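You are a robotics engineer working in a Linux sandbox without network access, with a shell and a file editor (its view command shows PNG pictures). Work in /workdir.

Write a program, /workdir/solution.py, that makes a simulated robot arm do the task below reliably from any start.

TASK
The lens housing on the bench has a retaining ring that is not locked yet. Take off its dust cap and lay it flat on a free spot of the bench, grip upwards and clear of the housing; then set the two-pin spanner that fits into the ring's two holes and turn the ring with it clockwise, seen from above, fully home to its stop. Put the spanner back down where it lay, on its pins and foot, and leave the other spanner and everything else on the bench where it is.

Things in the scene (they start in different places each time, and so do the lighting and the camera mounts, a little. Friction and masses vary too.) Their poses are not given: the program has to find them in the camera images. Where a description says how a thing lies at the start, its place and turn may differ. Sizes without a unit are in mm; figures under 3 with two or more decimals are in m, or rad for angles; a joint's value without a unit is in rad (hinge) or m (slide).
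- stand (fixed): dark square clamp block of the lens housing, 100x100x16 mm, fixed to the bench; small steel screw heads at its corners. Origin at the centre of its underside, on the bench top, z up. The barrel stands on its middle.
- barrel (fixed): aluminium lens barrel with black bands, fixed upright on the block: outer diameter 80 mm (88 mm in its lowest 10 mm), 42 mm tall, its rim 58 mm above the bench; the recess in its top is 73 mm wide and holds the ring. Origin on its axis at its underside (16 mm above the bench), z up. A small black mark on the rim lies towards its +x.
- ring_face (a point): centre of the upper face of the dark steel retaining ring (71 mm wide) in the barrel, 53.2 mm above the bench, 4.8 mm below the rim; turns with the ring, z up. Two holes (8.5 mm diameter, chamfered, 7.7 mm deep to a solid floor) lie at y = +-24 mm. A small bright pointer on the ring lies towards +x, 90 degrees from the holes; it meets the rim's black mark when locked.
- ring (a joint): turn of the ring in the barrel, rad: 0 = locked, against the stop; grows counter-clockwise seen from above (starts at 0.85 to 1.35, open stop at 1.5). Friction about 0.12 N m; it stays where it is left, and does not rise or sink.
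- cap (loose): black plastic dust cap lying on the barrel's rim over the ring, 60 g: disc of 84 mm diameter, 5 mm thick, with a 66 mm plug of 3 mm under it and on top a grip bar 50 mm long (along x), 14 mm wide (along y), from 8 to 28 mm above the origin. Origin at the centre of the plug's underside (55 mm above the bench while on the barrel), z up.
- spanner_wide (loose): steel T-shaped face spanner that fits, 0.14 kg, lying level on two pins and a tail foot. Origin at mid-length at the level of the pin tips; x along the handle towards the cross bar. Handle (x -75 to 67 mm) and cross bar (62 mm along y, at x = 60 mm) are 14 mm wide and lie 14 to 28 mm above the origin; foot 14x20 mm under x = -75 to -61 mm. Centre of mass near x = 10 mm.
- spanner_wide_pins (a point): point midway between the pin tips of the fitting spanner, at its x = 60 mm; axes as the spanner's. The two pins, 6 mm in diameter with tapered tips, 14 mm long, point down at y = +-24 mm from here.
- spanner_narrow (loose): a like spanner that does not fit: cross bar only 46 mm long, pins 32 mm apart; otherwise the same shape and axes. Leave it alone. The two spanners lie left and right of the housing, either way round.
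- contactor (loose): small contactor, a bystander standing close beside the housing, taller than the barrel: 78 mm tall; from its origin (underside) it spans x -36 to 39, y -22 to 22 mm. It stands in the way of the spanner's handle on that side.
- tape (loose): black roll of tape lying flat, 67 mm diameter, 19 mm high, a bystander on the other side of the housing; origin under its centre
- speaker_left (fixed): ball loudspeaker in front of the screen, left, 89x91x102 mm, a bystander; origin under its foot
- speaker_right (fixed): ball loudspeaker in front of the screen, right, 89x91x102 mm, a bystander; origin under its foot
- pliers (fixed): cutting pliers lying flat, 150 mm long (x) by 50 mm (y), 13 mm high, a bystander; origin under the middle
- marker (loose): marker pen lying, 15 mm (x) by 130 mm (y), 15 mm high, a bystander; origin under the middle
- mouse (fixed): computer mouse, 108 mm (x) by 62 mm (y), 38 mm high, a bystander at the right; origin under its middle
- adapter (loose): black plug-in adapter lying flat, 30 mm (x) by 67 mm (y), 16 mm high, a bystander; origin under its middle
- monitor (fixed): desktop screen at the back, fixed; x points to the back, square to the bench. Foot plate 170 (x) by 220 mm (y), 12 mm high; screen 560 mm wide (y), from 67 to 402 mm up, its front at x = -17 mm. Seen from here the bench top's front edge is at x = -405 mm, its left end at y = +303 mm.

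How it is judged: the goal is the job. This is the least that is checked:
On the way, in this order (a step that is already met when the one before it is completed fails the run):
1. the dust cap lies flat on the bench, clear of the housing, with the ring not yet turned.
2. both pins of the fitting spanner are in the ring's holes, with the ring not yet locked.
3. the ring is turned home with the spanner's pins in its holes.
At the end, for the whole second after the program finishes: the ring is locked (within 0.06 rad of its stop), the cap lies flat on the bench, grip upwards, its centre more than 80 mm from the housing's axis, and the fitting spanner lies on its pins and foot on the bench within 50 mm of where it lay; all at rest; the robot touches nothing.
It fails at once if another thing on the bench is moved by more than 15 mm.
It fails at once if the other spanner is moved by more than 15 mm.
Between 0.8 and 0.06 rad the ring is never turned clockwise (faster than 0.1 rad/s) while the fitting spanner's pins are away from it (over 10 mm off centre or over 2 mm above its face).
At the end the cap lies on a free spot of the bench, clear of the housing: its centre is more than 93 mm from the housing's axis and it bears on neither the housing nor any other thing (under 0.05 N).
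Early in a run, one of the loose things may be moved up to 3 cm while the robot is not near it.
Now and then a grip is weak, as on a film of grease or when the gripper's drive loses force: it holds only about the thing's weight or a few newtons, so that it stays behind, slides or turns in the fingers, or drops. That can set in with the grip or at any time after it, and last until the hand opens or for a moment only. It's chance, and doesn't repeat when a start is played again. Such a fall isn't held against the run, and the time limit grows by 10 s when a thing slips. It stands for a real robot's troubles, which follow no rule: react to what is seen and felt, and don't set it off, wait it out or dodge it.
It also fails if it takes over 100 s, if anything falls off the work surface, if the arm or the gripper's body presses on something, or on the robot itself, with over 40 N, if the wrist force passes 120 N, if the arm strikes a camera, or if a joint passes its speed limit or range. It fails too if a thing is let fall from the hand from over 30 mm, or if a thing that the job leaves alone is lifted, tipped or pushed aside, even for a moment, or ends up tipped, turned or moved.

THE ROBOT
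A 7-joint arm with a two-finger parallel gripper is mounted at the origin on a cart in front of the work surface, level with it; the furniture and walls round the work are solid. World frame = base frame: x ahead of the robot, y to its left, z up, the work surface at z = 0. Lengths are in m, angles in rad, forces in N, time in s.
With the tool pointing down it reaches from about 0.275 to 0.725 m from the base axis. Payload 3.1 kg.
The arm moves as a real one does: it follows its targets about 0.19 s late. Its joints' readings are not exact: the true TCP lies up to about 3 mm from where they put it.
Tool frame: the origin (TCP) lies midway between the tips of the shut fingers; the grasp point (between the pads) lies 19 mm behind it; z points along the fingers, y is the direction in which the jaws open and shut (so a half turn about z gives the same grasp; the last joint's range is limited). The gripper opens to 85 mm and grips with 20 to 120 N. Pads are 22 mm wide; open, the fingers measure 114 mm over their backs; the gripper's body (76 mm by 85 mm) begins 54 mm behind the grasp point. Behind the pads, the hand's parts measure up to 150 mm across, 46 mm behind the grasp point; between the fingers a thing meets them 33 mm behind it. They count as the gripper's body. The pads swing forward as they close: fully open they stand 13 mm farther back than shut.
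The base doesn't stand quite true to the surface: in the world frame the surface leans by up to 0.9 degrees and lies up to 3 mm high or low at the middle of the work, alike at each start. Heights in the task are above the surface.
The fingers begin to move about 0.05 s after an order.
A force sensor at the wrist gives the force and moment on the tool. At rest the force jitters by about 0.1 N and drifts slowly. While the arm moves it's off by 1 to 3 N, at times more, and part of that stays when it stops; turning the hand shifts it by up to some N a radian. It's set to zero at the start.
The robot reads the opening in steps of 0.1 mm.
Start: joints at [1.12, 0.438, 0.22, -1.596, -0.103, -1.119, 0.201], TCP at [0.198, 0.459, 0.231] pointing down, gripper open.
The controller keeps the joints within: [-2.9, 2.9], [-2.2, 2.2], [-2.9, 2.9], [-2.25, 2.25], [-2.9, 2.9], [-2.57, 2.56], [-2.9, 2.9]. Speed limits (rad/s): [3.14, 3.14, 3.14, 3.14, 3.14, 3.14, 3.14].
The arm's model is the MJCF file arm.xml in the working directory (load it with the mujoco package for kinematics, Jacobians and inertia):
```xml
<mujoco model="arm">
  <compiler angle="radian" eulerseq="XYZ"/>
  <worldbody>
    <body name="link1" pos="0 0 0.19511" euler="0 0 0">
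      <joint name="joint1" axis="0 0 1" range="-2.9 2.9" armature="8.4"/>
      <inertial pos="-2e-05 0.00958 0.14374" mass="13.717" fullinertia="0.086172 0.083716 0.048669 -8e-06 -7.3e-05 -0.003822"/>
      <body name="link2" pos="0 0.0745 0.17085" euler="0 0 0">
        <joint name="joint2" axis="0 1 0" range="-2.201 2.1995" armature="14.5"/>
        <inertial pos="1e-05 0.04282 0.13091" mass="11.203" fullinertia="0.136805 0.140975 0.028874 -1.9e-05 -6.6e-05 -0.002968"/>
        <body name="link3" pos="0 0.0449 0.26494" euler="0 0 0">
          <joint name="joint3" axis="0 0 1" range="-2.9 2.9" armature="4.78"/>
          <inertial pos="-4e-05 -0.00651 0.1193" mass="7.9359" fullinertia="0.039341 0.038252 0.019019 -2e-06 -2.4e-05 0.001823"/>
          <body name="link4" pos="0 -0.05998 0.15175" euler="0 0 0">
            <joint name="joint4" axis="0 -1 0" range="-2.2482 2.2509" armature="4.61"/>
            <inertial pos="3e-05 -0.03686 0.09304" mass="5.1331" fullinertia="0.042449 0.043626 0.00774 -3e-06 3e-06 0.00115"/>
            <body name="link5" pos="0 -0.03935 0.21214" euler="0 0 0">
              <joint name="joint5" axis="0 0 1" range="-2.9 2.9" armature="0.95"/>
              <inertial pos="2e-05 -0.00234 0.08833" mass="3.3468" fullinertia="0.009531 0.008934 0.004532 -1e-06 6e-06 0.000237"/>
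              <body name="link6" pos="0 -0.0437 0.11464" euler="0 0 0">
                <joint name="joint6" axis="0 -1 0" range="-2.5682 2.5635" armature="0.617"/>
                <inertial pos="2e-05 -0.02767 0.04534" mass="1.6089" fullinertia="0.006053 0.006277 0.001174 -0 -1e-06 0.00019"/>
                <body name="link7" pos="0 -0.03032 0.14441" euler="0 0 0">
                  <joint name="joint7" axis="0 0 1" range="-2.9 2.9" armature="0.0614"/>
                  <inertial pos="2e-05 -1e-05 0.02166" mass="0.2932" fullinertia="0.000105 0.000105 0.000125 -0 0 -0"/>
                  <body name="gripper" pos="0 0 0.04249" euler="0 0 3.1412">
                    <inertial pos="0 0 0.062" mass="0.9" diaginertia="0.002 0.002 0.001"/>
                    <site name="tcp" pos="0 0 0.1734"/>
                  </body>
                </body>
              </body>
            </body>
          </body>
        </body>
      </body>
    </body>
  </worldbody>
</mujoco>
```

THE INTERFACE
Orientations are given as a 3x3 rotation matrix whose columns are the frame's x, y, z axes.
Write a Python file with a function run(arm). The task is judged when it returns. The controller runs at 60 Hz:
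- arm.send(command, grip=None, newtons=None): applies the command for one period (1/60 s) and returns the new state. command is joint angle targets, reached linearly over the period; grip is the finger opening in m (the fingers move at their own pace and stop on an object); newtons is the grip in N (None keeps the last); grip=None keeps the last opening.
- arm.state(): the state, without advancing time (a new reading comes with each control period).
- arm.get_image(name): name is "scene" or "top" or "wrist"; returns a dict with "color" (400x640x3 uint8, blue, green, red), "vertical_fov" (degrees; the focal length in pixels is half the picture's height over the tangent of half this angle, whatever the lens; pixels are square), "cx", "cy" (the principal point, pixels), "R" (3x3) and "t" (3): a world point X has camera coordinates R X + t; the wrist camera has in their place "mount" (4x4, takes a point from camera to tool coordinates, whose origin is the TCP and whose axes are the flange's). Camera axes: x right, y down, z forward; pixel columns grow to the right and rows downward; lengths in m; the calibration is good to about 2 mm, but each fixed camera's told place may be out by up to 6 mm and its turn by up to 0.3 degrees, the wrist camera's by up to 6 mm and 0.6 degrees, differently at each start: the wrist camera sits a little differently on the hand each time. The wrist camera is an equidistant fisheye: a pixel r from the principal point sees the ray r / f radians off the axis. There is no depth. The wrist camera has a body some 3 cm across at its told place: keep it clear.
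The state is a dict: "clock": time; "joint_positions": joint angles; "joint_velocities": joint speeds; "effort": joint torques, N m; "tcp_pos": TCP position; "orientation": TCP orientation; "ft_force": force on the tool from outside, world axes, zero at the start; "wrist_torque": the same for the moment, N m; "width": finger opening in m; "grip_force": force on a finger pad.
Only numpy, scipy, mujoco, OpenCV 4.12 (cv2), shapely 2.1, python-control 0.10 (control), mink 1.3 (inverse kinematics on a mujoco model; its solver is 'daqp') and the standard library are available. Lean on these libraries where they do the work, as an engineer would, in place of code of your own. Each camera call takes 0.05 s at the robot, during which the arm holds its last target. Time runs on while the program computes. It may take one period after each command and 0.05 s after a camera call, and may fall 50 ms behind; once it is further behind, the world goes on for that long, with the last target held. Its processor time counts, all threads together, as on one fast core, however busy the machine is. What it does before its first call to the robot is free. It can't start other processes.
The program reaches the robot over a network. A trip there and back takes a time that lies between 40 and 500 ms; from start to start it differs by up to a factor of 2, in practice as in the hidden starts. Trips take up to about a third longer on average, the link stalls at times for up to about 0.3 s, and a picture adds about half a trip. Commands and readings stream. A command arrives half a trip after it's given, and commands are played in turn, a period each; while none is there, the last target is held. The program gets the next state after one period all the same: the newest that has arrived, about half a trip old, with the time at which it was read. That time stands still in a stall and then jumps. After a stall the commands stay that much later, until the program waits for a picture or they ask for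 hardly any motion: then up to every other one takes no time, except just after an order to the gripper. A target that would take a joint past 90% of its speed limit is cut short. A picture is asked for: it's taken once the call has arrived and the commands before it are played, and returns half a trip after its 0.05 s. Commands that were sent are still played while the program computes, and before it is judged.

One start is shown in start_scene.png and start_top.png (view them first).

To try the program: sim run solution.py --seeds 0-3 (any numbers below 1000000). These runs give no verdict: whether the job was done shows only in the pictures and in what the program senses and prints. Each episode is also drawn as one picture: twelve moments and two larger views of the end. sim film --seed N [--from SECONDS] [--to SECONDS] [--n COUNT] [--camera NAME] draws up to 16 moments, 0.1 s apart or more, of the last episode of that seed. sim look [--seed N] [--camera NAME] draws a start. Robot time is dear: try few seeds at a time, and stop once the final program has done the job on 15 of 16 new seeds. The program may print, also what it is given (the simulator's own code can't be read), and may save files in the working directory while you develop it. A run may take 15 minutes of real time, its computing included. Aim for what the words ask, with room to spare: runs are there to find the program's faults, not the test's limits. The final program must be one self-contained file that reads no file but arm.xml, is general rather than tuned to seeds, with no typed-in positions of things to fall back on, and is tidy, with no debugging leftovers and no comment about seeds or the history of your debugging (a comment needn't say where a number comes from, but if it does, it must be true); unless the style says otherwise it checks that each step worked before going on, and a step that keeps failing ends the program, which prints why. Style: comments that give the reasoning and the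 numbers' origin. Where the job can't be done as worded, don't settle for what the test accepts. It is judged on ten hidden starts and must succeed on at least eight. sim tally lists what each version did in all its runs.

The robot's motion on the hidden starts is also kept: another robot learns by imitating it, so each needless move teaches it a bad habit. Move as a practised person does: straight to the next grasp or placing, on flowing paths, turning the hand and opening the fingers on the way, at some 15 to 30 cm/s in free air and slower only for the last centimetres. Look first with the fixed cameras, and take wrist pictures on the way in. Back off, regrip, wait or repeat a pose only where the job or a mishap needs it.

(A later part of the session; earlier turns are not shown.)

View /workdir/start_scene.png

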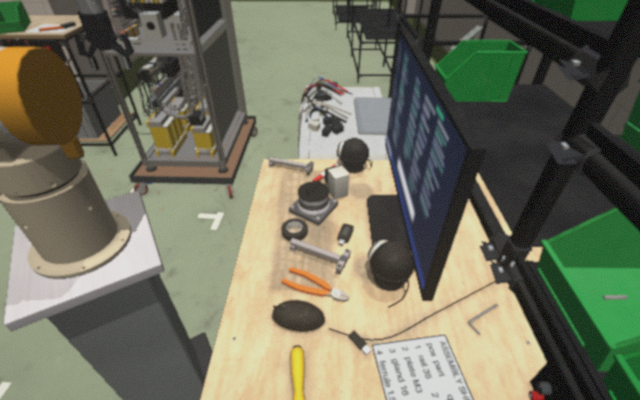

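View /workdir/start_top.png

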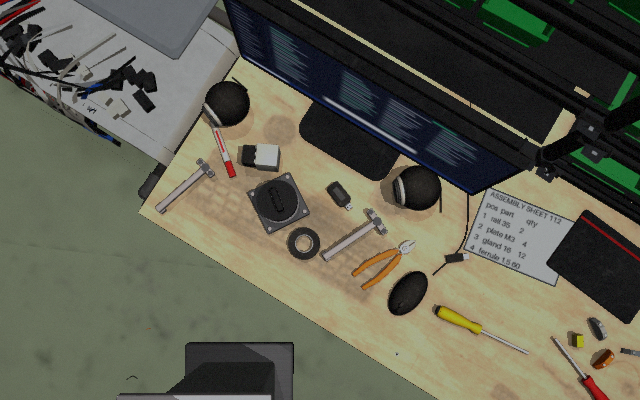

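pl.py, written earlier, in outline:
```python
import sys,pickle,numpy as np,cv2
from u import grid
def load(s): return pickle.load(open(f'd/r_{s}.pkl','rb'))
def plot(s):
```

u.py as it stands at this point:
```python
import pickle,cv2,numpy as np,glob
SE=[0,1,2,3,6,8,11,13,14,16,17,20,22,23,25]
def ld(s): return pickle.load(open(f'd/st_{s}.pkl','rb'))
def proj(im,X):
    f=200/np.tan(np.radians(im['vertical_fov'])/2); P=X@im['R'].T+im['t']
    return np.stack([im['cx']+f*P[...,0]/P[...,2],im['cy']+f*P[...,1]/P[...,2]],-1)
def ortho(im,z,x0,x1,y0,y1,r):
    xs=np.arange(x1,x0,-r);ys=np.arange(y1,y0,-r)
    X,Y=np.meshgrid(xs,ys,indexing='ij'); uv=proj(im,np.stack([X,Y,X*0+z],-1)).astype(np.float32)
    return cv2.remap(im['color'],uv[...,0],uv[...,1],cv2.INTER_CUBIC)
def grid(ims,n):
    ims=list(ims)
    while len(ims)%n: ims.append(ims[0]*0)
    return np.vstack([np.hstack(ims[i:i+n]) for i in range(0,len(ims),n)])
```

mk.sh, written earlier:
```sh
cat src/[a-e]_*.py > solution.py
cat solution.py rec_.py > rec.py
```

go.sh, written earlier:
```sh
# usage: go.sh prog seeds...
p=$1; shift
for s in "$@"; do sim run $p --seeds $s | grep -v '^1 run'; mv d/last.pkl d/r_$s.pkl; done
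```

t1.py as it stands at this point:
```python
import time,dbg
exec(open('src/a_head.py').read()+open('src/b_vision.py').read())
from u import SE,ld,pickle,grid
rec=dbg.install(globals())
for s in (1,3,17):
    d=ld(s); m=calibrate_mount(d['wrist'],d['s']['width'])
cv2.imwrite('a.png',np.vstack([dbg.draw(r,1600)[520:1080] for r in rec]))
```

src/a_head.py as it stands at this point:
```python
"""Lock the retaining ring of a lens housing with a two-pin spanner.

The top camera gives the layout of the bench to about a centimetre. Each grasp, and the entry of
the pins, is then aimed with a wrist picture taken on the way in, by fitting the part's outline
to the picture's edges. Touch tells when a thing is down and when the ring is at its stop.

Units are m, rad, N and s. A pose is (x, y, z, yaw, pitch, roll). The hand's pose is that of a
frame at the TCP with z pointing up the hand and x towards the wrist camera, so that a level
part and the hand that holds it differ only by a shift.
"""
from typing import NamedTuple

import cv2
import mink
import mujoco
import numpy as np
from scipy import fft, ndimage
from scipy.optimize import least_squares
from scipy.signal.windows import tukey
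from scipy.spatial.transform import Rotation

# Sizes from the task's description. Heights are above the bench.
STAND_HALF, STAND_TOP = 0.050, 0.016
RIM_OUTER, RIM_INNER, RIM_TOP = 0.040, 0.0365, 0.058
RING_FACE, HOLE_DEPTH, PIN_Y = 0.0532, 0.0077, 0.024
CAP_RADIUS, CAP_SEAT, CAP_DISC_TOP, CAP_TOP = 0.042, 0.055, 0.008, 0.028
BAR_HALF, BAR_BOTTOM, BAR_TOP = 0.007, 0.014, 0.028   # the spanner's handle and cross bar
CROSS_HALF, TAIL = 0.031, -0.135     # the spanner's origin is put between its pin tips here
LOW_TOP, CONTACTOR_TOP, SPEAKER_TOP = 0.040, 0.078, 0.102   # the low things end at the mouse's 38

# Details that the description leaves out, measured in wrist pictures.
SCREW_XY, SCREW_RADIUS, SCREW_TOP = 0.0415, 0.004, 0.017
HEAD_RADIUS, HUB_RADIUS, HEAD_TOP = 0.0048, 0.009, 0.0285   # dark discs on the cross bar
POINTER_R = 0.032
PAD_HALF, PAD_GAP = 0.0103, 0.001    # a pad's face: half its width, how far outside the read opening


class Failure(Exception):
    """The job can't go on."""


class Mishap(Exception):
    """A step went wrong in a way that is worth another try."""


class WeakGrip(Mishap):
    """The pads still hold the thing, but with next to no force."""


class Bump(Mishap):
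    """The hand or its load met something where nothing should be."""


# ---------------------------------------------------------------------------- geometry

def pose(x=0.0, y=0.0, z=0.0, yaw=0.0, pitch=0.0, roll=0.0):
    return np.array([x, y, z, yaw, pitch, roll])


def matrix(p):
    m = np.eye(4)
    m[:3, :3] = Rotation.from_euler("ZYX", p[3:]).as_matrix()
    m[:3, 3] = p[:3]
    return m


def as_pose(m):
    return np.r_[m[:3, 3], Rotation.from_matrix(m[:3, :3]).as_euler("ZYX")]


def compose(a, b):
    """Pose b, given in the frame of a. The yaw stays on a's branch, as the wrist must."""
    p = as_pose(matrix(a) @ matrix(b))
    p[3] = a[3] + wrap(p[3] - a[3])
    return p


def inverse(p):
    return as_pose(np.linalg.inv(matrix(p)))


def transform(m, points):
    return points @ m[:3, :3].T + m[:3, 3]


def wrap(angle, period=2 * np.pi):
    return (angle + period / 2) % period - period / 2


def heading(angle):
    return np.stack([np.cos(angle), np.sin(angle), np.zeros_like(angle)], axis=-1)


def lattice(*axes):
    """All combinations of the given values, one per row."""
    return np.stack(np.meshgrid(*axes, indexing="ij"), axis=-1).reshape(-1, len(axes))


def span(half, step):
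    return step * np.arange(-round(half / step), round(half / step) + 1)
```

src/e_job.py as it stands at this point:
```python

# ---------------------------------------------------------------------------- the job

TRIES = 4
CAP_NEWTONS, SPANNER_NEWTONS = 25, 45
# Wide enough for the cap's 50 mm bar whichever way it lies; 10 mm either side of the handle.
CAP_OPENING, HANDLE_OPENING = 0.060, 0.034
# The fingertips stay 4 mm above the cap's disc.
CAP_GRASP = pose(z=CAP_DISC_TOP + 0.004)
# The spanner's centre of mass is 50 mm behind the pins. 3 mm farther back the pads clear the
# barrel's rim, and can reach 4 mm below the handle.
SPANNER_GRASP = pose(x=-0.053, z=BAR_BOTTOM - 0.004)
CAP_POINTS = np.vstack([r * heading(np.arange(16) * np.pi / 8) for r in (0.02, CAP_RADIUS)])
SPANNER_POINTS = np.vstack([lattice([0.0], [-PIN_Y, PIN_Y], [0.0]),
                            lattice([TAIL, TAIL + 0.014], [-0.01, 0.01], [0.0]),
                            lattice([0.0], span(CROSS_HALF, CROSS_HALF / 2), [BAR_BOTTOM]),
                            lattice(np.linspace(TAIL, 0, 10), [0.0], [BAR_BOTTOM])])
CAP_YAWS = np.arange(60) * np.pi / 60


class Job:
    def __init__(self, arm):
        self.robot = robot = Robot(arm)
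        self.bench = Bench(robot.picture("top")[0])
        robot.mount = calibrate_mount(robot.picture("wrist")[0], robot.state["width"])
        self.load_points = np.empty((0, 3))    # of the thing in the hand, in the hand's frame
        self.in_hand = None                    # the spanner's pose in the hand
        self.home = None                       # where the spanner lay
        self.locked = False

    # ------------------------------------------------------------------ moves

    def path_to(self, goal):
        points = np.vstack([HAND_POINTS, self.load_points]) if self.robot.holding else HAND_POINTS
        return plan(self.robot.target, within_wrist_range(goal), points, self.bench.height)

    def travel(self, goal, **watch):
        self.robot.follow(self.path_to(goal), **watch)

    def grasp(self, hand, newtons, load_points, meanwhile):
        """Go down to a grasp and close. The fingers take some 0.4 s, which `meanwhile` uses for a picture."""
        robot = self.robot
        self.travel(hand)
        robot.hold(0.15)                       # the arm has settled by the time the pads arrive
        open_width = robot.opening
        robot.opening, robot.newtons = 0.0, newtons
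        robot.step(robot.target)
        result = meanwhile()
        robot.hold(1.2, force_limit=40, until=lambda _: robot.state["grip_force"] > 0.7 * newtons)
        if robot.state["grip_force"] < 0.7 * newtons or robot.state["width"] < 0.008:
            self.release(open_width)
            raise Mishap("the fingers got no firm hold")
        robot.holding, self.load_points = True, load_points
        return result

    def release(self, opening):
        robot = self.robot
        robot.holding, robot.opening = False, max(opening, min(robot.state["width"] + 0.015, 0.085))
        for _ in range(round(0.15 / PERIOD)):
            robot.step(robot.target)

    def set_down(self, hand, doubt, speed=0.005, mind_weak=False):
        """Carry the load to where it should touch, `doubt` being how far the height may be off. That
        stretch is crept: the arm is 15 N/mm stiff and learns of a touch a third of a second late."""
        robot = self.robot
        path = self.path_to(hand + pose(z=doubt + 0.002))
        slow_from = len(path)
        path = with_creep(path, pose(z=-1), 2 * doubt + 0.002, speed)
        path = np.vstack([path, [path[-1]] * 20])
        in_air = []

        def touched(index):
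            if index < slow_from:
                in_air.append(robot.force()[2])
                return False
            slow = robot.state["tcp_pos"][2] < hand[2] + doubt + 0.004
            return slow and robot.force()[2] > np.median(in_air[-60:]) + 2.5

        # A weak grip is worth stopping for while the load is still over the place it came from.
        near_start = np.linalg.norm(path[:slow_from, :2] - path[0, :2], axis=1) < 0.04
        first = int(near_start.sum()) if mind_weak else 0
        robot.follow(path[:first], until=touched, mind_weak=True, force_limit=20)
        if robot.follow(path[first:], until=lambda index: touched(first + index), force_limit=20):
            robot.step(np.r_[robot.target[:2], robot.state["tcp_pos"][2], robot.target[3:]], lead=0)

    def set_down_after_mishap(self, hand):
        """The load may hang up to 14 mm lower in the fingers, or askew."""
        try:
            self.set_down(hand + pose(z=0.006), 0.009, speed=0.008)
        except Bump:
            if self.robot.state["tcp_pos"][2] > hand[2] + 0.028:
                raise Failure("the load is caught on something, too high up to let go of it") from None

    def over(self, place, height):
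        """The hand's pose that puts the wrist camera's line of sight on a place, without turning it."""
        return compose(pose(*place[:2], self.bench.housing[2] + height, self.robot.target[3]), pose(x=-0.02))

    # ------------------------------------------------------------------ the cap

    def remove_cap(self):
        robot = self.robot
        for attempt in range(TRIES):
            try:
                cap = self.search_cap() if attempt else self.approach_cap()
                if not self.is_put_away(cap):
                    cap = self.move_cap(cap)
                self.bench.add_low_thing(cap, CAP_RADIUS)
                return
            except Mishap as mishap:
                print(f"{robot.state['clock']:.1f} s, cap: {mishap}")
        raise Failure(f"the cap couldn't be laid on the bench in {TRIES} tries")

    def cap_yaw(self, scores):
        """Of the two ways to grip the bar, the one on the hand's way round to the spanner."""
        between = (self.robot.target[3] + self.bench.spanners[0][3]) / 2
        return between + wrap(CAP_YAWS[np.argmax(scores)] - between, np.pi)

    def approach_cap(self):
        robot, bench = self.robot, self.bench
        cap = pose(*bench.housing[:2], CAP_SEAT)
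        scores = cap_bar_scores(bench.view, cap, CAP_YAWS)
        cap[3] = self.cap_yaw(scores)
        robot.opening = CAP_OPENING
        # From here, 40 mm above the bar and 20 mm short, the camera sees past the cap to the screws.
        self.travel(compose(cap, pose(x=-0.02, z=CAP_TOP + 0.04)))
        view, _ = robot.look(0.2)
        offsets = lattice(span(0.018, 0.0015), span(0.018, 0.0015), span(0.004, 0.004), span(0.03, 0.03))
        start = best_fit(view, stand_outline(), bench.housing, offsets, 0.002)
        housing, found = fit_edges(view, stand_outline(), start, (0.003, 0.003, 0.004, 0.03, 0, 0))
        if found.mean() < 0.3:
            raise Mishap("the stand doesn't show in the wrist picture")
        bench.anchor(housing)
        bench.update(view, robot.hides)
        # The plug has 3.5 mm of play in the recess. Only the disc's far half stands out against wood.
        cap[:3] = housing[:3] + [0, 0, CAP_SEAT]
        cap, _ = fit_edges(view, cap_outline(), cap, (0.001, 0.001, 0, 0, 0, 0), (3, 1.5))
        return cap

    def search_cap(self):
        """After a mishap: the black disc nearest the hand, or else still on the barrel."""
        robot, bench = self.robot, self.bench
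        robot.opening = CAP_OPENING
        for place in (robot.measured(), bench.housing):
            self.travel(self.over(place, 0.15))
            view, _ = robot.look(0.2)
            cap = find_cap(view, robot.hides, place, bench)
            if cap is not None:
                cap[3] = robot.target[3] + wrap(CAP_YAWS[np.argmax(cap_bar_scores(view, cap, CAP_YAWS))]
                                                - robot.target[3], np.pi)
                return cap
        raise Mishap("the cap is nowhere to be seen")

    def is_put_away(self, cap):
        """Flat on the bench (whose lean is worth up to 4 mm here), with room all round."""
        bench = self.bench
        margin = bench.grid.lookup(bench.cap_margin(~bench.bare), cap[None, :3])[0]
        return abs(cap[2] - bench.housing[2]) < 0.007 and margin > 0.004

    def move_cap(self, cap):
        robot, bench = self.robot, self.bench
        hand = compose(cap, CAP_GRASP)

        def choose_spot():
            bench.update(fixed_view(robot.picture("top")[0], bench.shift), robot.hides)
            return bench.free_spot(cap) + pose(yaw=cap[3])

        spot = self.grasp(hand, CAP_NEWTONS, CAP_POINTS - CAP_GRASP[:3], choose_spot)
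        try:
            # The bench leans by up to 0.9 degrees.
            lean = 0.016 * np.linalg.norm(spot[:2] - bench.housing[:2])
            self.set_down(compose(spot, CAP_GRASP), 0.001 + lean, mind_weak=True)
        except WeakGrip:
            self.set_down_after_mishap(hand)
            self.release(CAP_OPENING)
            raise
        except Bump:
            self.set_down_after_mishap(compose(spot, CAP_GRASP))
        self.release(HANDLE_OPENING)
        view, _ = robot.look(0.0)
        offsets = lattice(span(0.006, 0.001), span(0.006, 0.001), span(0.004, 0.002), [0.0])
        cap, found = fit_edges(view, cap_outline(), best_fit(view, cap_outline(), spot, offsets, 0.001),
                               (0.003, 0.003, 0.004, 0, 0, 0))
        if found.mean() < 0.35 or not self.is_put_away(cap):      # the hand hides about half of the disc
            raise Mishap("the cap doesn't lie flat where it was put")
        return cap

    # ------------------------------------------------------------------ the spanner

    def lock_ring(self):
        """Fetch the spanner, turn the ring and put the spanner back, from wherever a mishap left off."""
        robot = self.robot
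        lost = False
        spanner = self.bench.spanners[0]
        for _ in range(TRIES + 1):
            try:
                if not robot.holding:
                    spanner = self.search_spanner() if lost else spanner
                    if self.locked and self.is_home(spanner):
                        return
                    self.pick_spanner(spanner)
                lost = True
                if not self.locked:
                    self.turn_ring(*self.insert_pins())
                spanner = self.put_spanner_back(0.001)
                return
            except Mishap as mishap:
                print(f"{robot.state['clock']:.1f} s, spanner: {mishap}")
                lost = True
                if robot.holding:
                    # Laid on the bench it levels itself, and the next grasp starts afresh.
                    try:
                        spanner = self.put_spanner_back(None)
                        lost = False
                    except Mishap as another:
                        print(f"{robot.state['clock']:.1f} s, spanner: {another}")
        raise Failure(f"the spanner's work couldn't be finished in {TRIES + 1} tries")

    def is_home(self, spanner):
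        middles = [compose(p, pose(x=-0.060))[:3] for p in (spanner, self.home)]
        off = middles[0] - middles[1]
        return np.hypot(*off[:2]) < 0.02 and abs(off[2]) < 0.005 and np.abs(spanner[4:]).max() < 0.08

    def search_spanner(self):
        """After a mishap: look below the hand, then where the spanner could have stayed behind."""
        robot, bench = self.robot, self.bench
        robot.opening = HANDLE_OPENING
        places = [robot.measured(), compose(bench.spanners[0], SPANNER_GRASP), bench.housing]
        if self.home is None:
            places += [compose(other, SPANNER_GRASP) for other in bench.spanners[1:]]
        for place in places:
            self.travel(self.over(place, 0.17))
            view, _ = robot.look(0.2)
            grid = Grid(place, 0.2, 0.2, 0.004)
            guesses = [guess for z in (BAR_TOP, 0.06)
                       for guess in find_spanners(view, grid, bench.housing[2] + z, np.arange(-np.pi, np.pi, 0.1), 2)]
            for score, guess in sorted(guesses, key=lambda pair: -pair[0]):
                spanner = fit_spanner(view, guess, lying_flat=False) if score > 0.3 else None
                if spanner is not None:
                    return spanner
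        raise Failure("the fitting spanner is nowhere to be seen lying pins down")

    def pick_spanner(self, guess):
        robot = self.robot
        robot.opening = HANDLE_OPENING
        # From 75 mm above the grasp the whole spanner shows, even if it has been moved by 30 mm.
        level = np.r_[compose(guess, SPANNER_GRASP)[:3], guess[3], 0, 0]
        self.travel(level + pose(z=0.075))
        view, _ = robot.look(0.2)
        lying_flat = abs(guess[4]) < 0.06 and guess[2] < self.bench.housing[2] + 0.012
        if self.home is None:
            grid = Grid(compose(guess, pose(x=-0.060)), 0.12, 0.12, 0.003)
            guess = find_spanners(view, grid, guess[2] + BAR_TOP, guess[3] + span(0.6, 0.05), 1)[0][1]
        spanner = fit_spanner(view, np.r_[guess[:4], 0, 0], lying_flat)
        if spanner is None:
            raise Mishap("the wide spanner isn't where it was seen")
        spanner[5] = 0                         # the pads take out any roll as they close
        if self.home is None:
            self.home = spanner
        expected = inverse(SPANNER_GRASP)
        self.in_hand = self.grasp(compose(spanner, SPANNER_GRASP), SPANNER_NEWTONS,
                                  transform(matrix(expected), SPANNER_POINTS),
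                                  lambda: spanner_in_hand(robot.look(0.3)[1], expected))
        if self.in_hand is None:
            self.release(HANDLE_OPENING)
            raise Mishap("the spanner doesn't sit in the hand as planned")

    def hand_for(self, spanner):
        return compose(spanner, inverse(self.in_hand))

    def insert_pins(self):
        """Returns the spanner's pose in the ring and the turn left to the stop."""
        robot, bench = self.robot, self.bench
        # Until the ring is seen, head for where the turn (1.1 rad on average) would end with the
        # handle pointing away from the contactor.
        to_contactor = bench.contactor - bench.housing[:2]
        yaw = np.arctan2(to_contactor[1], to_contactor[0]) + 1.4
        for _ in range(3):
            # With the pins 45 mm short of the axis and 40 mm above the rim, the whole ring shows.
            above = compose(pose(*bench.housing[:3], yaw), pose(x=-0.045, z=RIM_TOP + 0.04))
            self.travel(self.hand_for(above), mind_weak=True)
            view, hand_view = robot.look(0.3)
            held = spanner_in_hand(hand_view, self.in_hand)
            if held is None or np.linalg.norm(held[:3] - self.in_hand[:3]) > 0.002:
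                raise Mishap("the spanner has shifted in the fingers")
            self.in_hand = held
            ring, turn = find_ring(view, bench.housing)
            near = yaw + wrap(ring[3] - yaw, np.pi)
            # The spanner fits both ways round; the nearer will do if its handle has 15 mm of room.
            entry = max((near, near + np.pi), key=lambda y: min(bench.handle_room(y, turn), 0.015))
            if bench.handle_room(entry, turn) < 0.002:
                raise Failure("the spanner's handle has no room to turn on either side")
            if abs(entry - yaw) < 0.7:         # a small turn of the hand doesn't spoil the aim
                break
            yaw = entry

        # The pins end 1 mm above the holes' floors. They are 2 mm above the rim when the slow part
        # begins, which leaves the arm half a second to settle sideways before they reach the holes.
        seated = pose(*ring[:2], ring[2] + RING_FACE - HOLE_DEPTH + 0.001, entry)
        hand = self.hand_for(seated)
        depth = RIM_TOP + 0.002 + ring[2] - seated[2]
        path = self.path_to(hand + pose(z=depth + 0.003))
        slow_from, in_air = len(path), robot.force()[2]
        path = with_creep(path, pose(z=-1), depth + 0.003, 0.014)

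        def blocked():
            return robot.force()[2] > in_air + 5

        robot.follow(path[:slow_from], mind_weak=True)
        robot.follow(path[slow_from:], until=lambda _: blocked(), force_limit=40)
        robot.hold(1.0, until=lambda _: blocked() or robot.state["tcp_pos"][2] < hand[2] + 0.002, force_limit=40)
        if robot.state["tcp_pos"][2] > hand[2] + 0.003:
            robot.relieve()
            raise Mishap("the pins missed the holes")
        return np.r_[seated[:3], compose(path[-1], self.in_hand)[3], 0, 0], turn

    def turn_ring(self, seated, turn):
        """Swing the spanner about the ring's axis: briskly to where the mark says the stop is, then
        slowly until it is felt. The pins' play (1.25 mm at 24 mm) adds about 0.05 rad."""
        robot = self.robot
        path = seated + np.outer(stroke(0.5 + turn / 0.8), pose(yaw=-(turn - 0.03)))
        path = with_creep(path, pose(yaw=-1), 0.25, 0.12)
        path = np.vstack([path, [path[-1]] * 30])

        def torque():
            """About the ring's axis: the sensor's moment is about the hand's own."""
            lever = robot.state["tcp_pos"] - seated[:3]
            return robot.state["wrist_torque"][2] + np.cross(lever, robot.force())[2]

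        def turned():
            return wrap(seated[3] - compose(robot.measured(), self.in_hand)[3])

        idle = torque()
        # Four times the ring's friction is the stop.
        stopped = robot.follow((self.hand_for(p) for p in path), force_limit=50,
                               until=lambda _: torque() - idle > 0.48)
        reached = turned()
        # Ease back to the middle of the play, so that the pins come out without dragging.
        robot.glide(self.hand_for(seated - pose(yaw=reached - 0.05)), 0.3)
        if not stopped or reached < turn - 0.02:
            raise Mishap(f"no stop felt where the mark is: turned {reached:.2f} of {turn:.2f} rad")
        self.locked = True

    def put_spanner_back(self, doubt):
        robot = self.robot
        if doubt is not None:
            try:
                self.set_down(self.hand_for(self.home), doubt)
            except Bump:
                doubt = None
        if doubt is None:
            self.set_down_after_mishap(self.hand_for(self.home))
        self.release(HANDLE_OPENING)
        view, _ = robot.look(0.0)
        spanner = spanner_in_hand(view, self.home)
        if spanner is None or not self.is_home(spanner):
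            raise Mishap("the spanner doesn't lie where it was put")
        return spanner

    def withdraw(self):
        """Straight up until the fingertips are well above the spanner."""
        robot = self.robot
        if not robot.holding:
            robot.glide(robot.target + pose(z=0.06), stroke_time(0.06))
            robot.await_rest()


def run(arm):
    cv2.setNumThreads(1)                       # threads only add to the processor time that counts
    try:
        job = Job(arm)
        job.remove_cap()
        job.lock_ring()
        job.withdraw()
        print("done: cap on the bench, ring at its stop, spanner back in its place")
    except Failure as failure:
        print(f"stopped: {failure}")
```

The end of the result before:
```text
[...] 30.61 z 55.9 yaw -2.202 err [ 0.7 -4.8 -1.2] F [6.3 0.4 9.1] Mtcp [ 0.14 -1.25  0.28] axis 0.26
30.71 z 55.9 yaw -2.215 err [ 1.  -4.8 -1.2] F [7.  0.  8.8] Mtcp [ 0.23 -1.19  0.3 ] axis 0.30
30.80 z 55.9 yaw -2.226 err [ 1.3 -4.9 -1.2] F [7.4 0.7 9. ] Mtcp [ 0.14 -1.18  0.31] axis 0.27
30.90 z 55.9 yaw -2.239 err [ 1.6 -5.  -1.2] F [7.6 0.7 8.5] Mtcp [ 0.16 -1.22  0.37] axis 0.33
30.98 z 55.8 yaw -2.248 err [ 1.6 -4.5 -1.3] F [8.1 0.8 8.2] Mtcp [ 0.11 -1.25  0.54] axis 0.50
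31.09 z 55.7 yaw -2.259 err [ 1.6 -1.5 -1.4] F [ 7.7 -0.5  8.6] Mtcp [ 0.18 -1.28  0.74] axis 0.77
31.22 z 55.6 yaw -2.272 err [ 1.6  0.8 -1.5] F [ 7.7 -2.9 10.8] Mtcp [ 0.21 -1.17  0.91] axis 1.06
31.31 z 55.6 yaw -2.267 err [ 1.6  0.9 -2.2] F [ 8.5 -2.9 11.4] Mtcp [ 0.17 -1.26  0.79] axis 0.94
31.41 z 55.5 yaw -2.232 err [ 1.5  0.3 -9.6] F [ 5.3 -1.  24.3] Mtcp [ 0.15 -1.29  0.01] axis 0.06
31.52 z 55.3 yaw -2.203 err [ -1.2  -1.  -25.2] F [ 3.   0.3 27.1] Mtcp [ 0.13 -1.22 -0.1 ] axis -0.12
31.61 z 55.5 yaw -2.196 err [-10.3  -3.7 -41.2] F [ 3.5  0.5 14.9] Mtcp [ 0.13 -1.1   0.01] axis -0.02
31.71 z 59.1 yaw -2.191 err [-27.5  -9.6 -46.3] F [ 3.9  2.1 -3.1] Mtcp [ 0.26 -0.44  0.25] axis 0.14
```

```bash
cd /workdir; python - <<'E'
s=open('src/a_head.py').read()
s=s.replace("0.0048, 0.009, 0.0285","0.0048, 0.009, 0.0293")
open('src/a_head.py','w').write(s)
s=open('src/e_job.py').read()
a=s.index("        # The pins end 1 mm above"); b=s.index("    def turn_ring")
s=s[:a]+'''        # The pins end 1.5 mm above the holes' floors. The slow part begins 5 mm above the rim, which
        # leaves the arm half a second to settle sideways before they reach the holes.
        seated = pose(*ring[:2], ring[2] + RING_FACE - HOLE_DEPTH + 0.0015, entry)
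        depth = ring[2] + RIM_TOP + 0.005 - seated[2]
        path = self.path_to(self.hand_for(seated) + pose(z=depth))
        slow_from, in_air = len(path), robot.force()[2]
        path = with_creep(path, pose(z=-1), depth, 0.016)
        robot.follow(path[:slow_from], mind_weak=True)
        pushes = []

        def arrived(_):
            pushes.append(robot.force()[2] - in_air)
            return robot.state["tcp_pos"][2] < path[-1, 2] + 0.0025

        robot.follow(np.vstack([path[slow_from:], [path[-1]] * 60]), until=lambda i: arrived(i) and i >= len(path) - slow_from,
                     force_limit=40)
        # Sliding down the chamfers takes some force, but so does landing on the ring's face, which
        # tips the spanner in the fingers. A picture tells the two apart.
        if max(pushes) > 6:
            held = spanner_in_hand(robot.look(0.0)[1], self.in_hand)
            if held is None or held[2] - self.in_hand[2] + robot.state["tcp_pos"][2] - path[-1, 2] > 0.0035:
                raise Mishap("the pins missed the holes")
        return np.r_[seated[:3], compose(path[-1], self.in_hand)[3], 0, 0], turn

'''+s[b:]
s=s.replace("pose(yaw=-(turn - 0.03))","pose(yaw=-turn)").replace("pose(yaw=-1), 0.25, 0.12","pose(yaw=-1), 0.22, 0.12")
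s=s.replace("        path = np.vstack([path, [path[-1]] * 20])\n","")
s=s.replace("self.put_spanner_back(0.001)","self.put_spanner_back(0.0)")
s=s.replace("0.001 + lean","0.0015 + lean")
open('src/e_job.py','w').write(s)
E
sh mk.sh; sh go.sh rec.py 0 11 25
```

```text
seed 0: ran (24.71 s, 0.58 s of it while the program computed)
  peaks (forces smoothed over 0.04 s; joint_speed as a share of its limit): {'wrist_N': 21.41, 'joint_speed': 0.47}
  printed:
    ring [ 5.363e+02 -7.980e+01 -1.000e-01] yaw 1.086 turn 1.112 housing [539.5 -83.6  -1.8] contactor dir 0.24 room [np.float32(0.079), np.float32(-0.007)] held [ 51.6  -0.7 -11.6  -6.9]
    done: cap on the bench, ring at its stop, spanner back in its place
    approach_cap@0.9 move_cap@4.3 release@8.3 pick_spanner@8.8 insert_pins@12.0 turn_ring@16.8 put_spanner_back@19.8 release@21.8 withdraw@22.4
    support [0.97, 0.97, 0.58, 0.71, 0.72, 0.95, 1.0, 0.98, 0.9, 0.81, 1.0]
seed 0 drawn, picture: /workdir/pics/film_21_0.png
seed 11: ran (28.96 s, 0.59 s of it while the program computed)
  peaks (forces smoothed over 0.04 s; joint_speed as a share of its limit): {'wrist_N': 18.1, 'joint_speed': 0.54}
  printed:
    ring [ 4.683e+02 -1.553e+02 -3.000e-01] yaw 0.469 turn 1.115 housing [ 471.4 -156.5   -1.6] contactor dir 0.32 room [np.float32(0.061), np.float32(-0.007)] held [53.8  0.  -9.6  0.6]
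    ring [ 4.718e+02 -1.553e+02  4.000e-01] yaw 0.47 turn 1.107 housing [ 471.4 -156.5   -1.6] contactor dir 0.32 room [np.float32(0.061), np.float32(-0.007)] held [53.7 -0.  -9.7 -1.2]
    done: cap on the bench, ring at its stop, spanner back in its place
    approach_cap@0.9 move_cap@4.8 release@8.8 pick_spanner@9.3 insert_pins@14.0 turn_ring@21.2 put_spanner_back@24.2 release@26.0 withdraw@26.6
    support [1.0, 0.96, 0.58, 0.51, 0.69, 0.94, 0.98, 0.88, 0.97, 0.78, 0.98, 0.98, 0.84, 0.97]
seed 11 drawn, picture: /workdir/pics/film_22_11.png
seed 25: ran (2.27 s, 0.68 s of it while the program computed)
  peaks (forces smoothed over 0.04 s; joint_speed as a share of its limit): {'wrist_N': 0.23, 'joint_speed': 0.0}
  printed:
    stopped: the contactor doesn't show beside the housing
    
    support [1.0]
```

```bash
cd /workdir; python pl.py 0; cp b.png c.png; python pl.py 11; python - <<'E'
import cv2,numpy as np
a=cv2.imread('c.png');b=cv2.imread('b.png'); cv2.imwrite('b.png',np.vstack([a[:880],b[:880]]))
from pl import *
from scipy.spatial.transform import Rotation as Ro
for s in (0,1,11):
    r=load(s); print(s,((r['mount']-r['pics'][1][1]['mount'])[:3,3]*1e3).round(1))
    for j,uv,f,p,_ in r['fits']:
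        if len(f) in (96,120) and j>0: R=r['pics'][j][2]['orientation']; print('  ',j,len(f),(p[:3]*1e3).round(1),round(np.arctan2(R[1,0],R[0,0]),2))
E
```

View /workdir/b.png

View /workdir/a.png

```text
0 [ 5.2 -0.3  0.4]
   2 96 [539.5 -83.6  -1.8] -1.26
   7 120 [ 5.363e+02 -7.980e+01 -1.000e-01] 1.64
1 [ 4.3  5.1 -0.6]
   2 96 [ 469.5 -130.1   -1.2] 0.26
   7 120 [ 4.705e+02 -1.318e+02  3.000e-01] -1.15
   11 120 [ 4.701e+02 -1.319e+02  3.000e-01] -1.15
11 [ 6.8 -1.1 -3.8]
   2 96 [ 471.4 -156.5   -1.6] 1.52
   7 120 [ 4.683e+02 -1.553e+02 -3.000e-01] 1.72
   8 120 [ 4.718e+02 -1.553e+02  4.000e-01] 0.47
```

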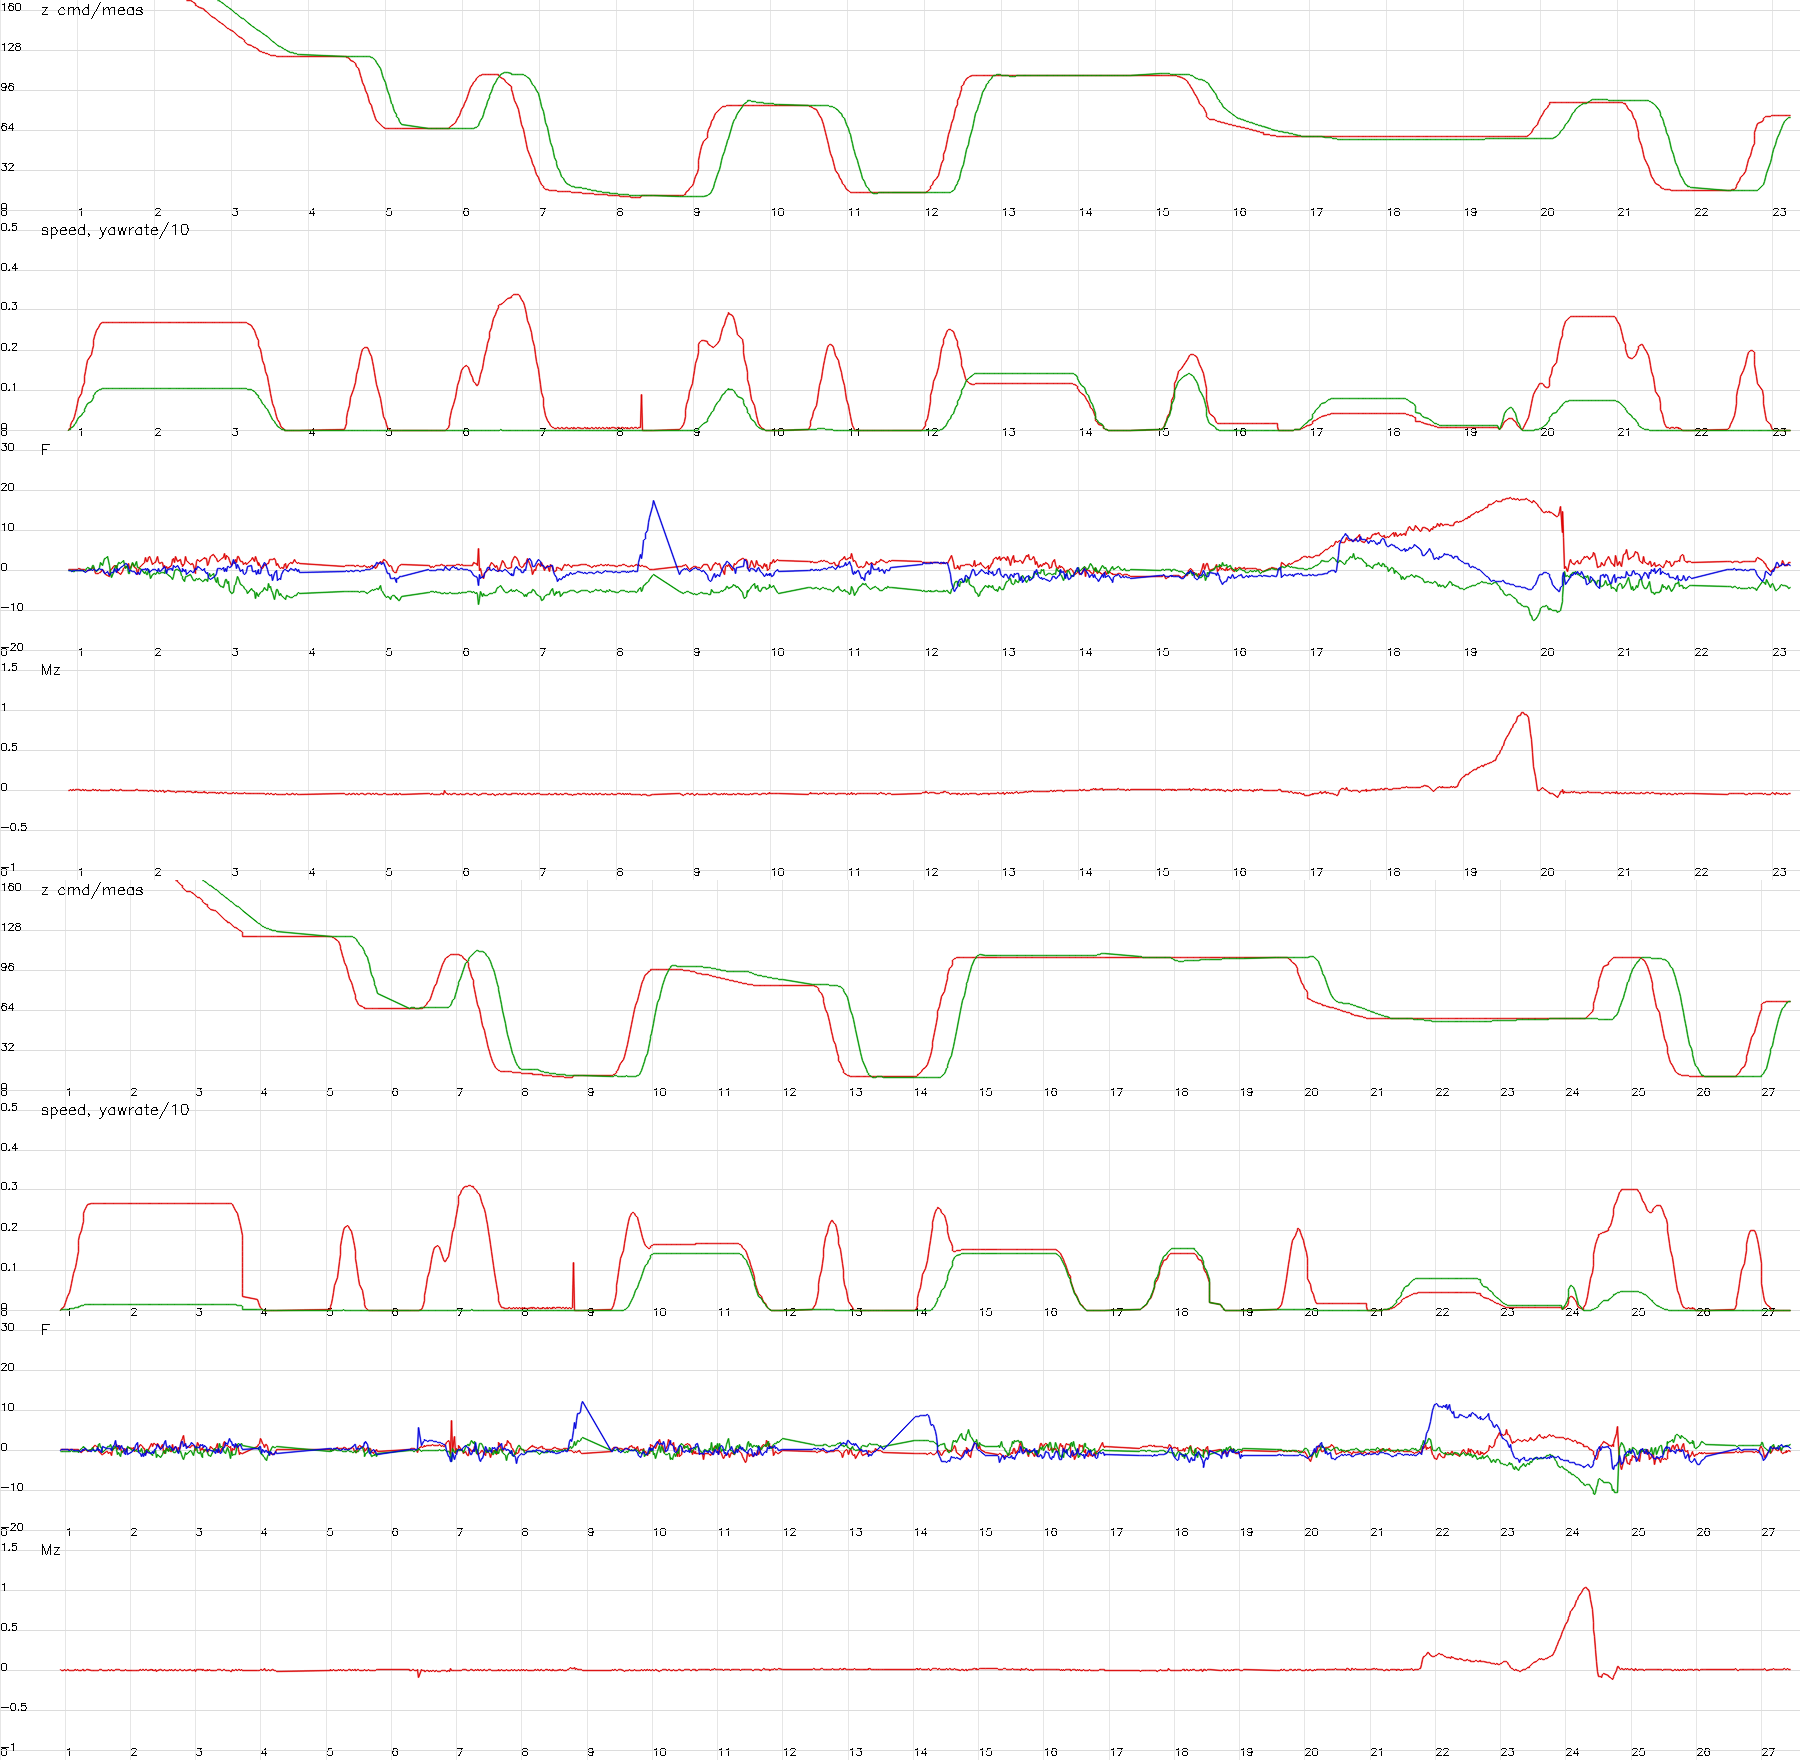

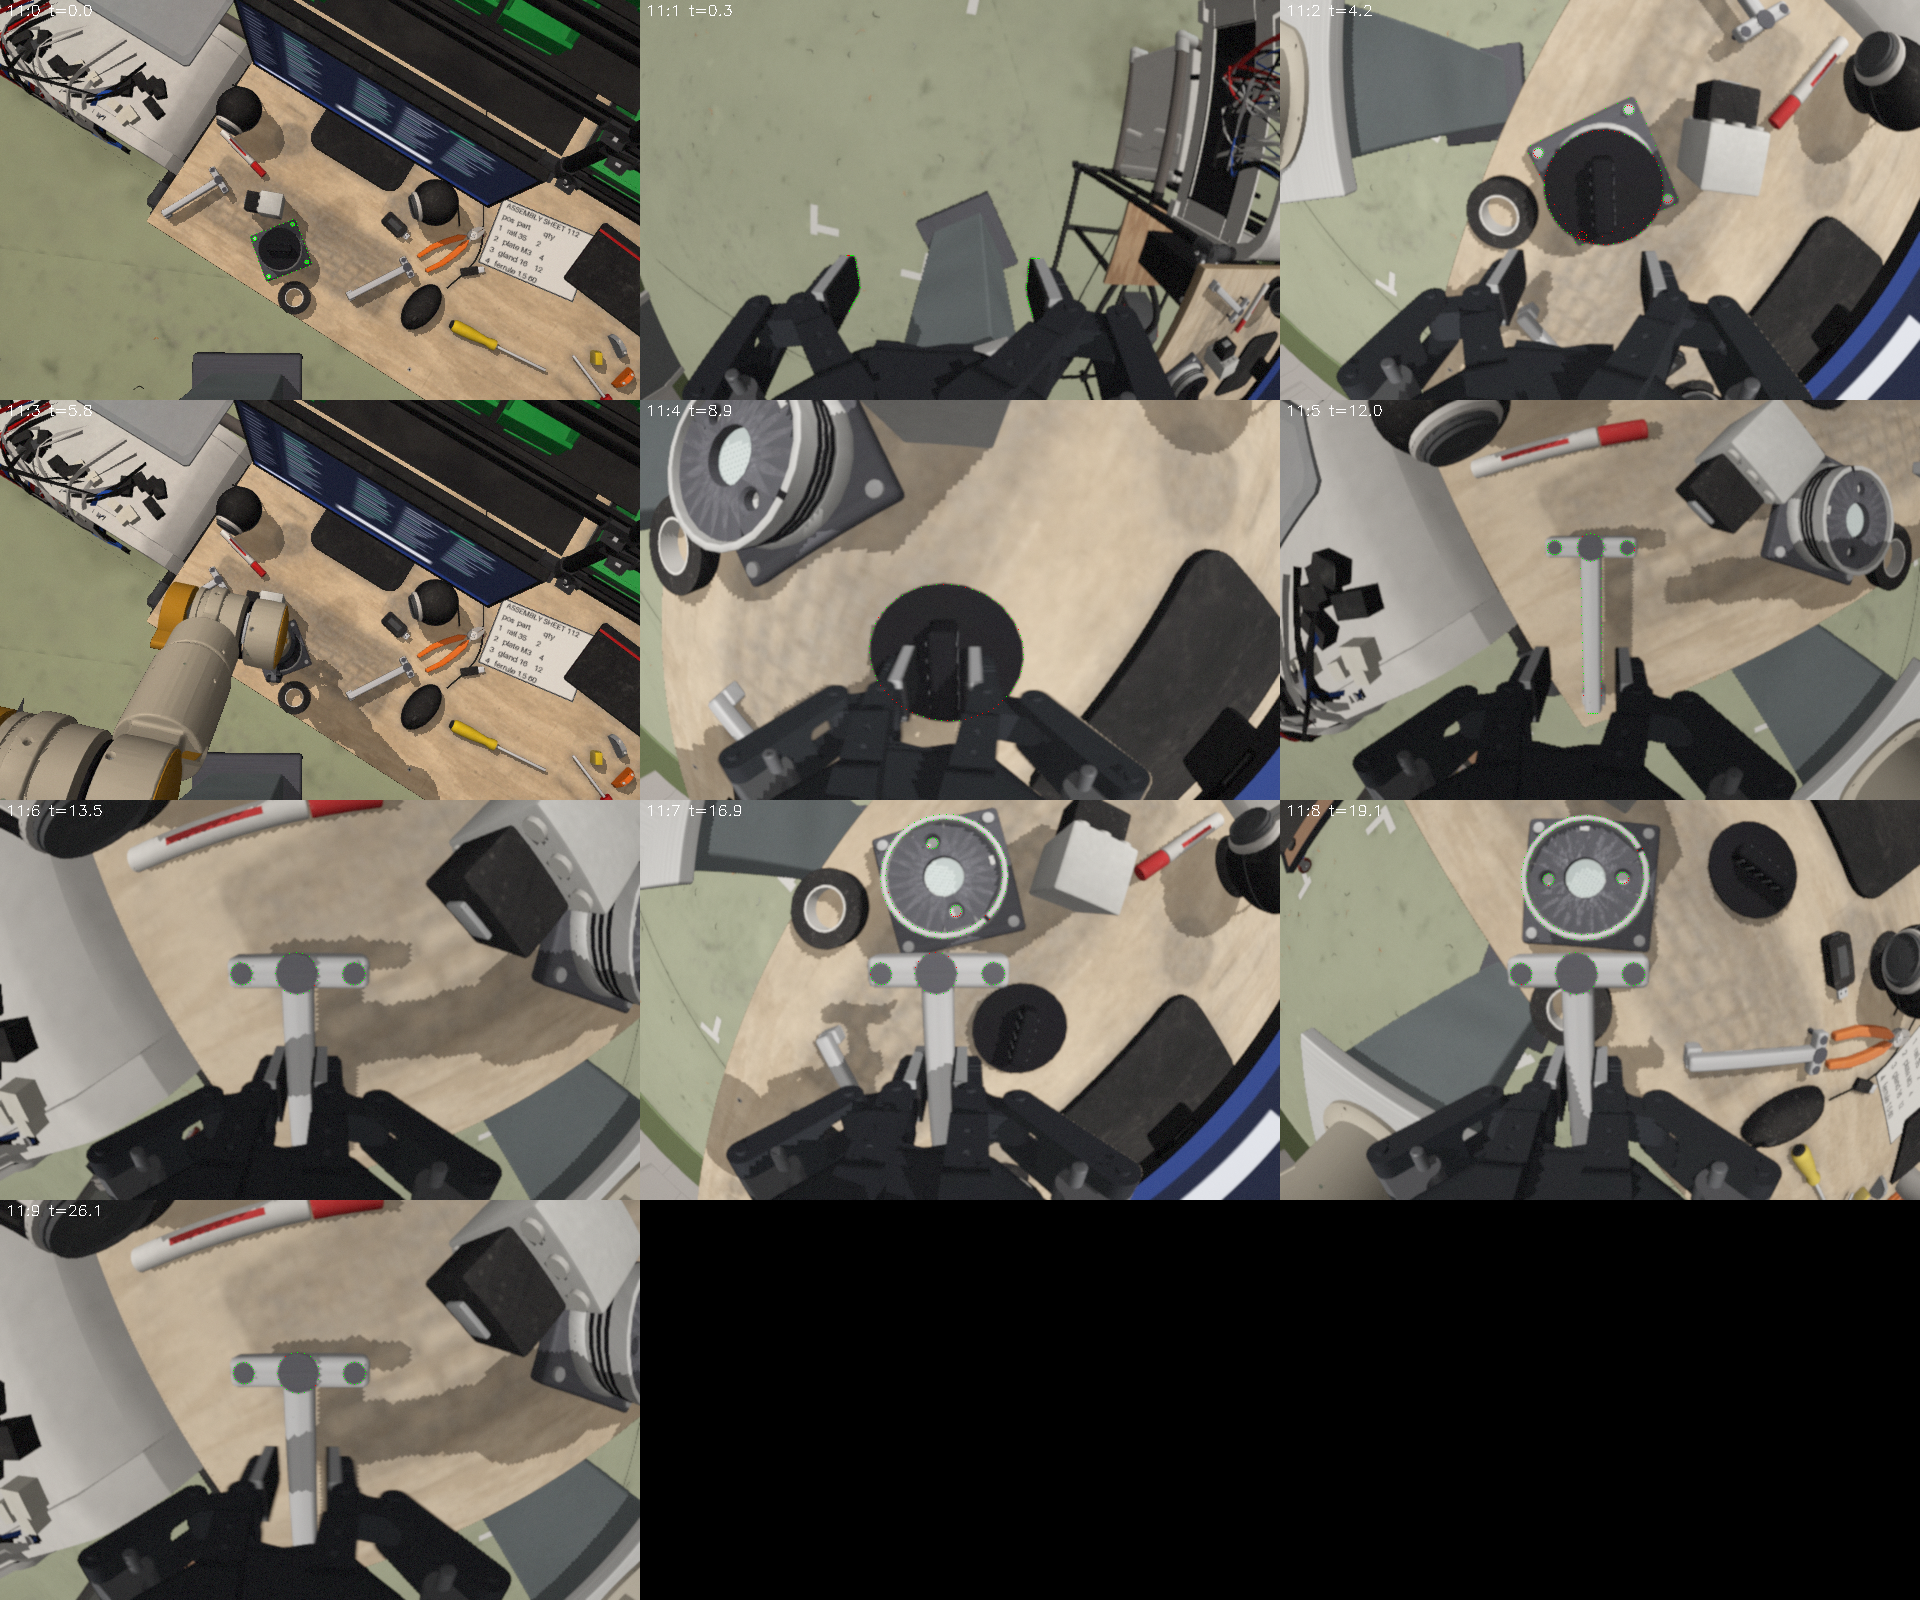

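```bash
cd /workdir; python - <<'E'
from pl import *
for s in (0,1,11):
    r=load(s); f=[x for x in r['fits'] if len(x[2])==96]; print(s,[x[3][3].round(4) for x in f],f[1][3][3]-f[0][3][3])
E
cat > t4.py <<'E'
exec(open('solution.py').read())
from u import *
from pl import load
log,pics=pickle.load(open('d/e2.pkl','rb')); _,p1=pickle.load(open('d/e1.pkl','rb'))
mount=calibrate_mount(pics[0][1],pics[0][2]['width'])
obs=[]
for p in (p1[2],p1[3],p1[4],p1[5],p1[6],pics[5],pics[10],pics[11]):
    T=np.eye(4);T[:3,:3]=p[2]['orientation'];T[:3,3]=p[2]['tcp_pos']; v=View(p[1],np.linalg.inv(T@mount),True)
    g=best_fit(v,stand_outline(),pose(.4695,-.131,0,.57),lattice(span(.004,.001),span(.004,.001),[0.],[0.]),.002)
    q,f=fit_edges(v,stand_outline(),g,(0.003, 0.003, 0.004, 0.03, 0, 0)); H=T@TOOL_IN_HAND; obs.append((H,transform(np.linalg.inv(H),q[:3]))); print((q*1e3).round(1)[:4],f.mean().round(2),(obs[-1][1]*1e3).round(0),p[2]['joint_positions'][2].round(1))
def res(x): return np.concatenate([(transform(H,transform(matrix(pose(x[0],x[1],0,x[2])),c))[:2]-x[3:5])*1e3 for H,c in obs[:6]])
s=least_squares(res,[0,0,0,.47,-.13]); print(s.x*1e3,s.fun.round(1),np.sqrt(np.diag(np.linalg.inv(s.jac.T@s.jac)))*300)
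E
python t4.py
```

```text
0 [np.float64(0.3673), np.float64(0.3831)] 0.01579185453068882
1 [np.float64(0.5572), np.float64(0.5712)] 0.014005029946357328
11 [np.float64(0.3723), np.float64(0.3881)] 0.015755946894874806
[ 469.6 -129.5   -1.6  573.3] 0.79 [  34.   -6. -202.] 0.0
[ 4.698e+02 -1.300e+02 -2.000e-01  5.688e+02] 0.62 [   4.   -7. -125.] -0.0
[ 467.5 -129.8   -0.7  572.1] 0.65 [  14.   -3. -130.] -0.0
[ 469.7 -131.6   -1.2  573. ] 0.65 [  29.    3. -131.] -0.0
[ 468.1 -132.4   -0.6  573.5] 0.72 [  22.    9. -161.] -0.0
[ 470.1 -130.2   -1.   571.1] 0.79 [  50.    3. -112.] -0.0
[ 470.7 -132.5   -1.   572. ] 0.7 [ 111.    2. -121.] -0.3
[ 4.704e+02 -1.331e+02  5.000e-01  5.721e+02] 0.56 [ 88.   1. -85.] -0.3
[  -1.19149399   -0.57835919  -18.80366429  468.40248592 -130.96117967] [ 0.1 -0.   0.2  0.  -0.1 -0.2 -0.1  0.2 -0.1 -0.1 -0.   0. ] [0.13575905 0.25594888 9.73451569 0.15874834 0.14398745]
```

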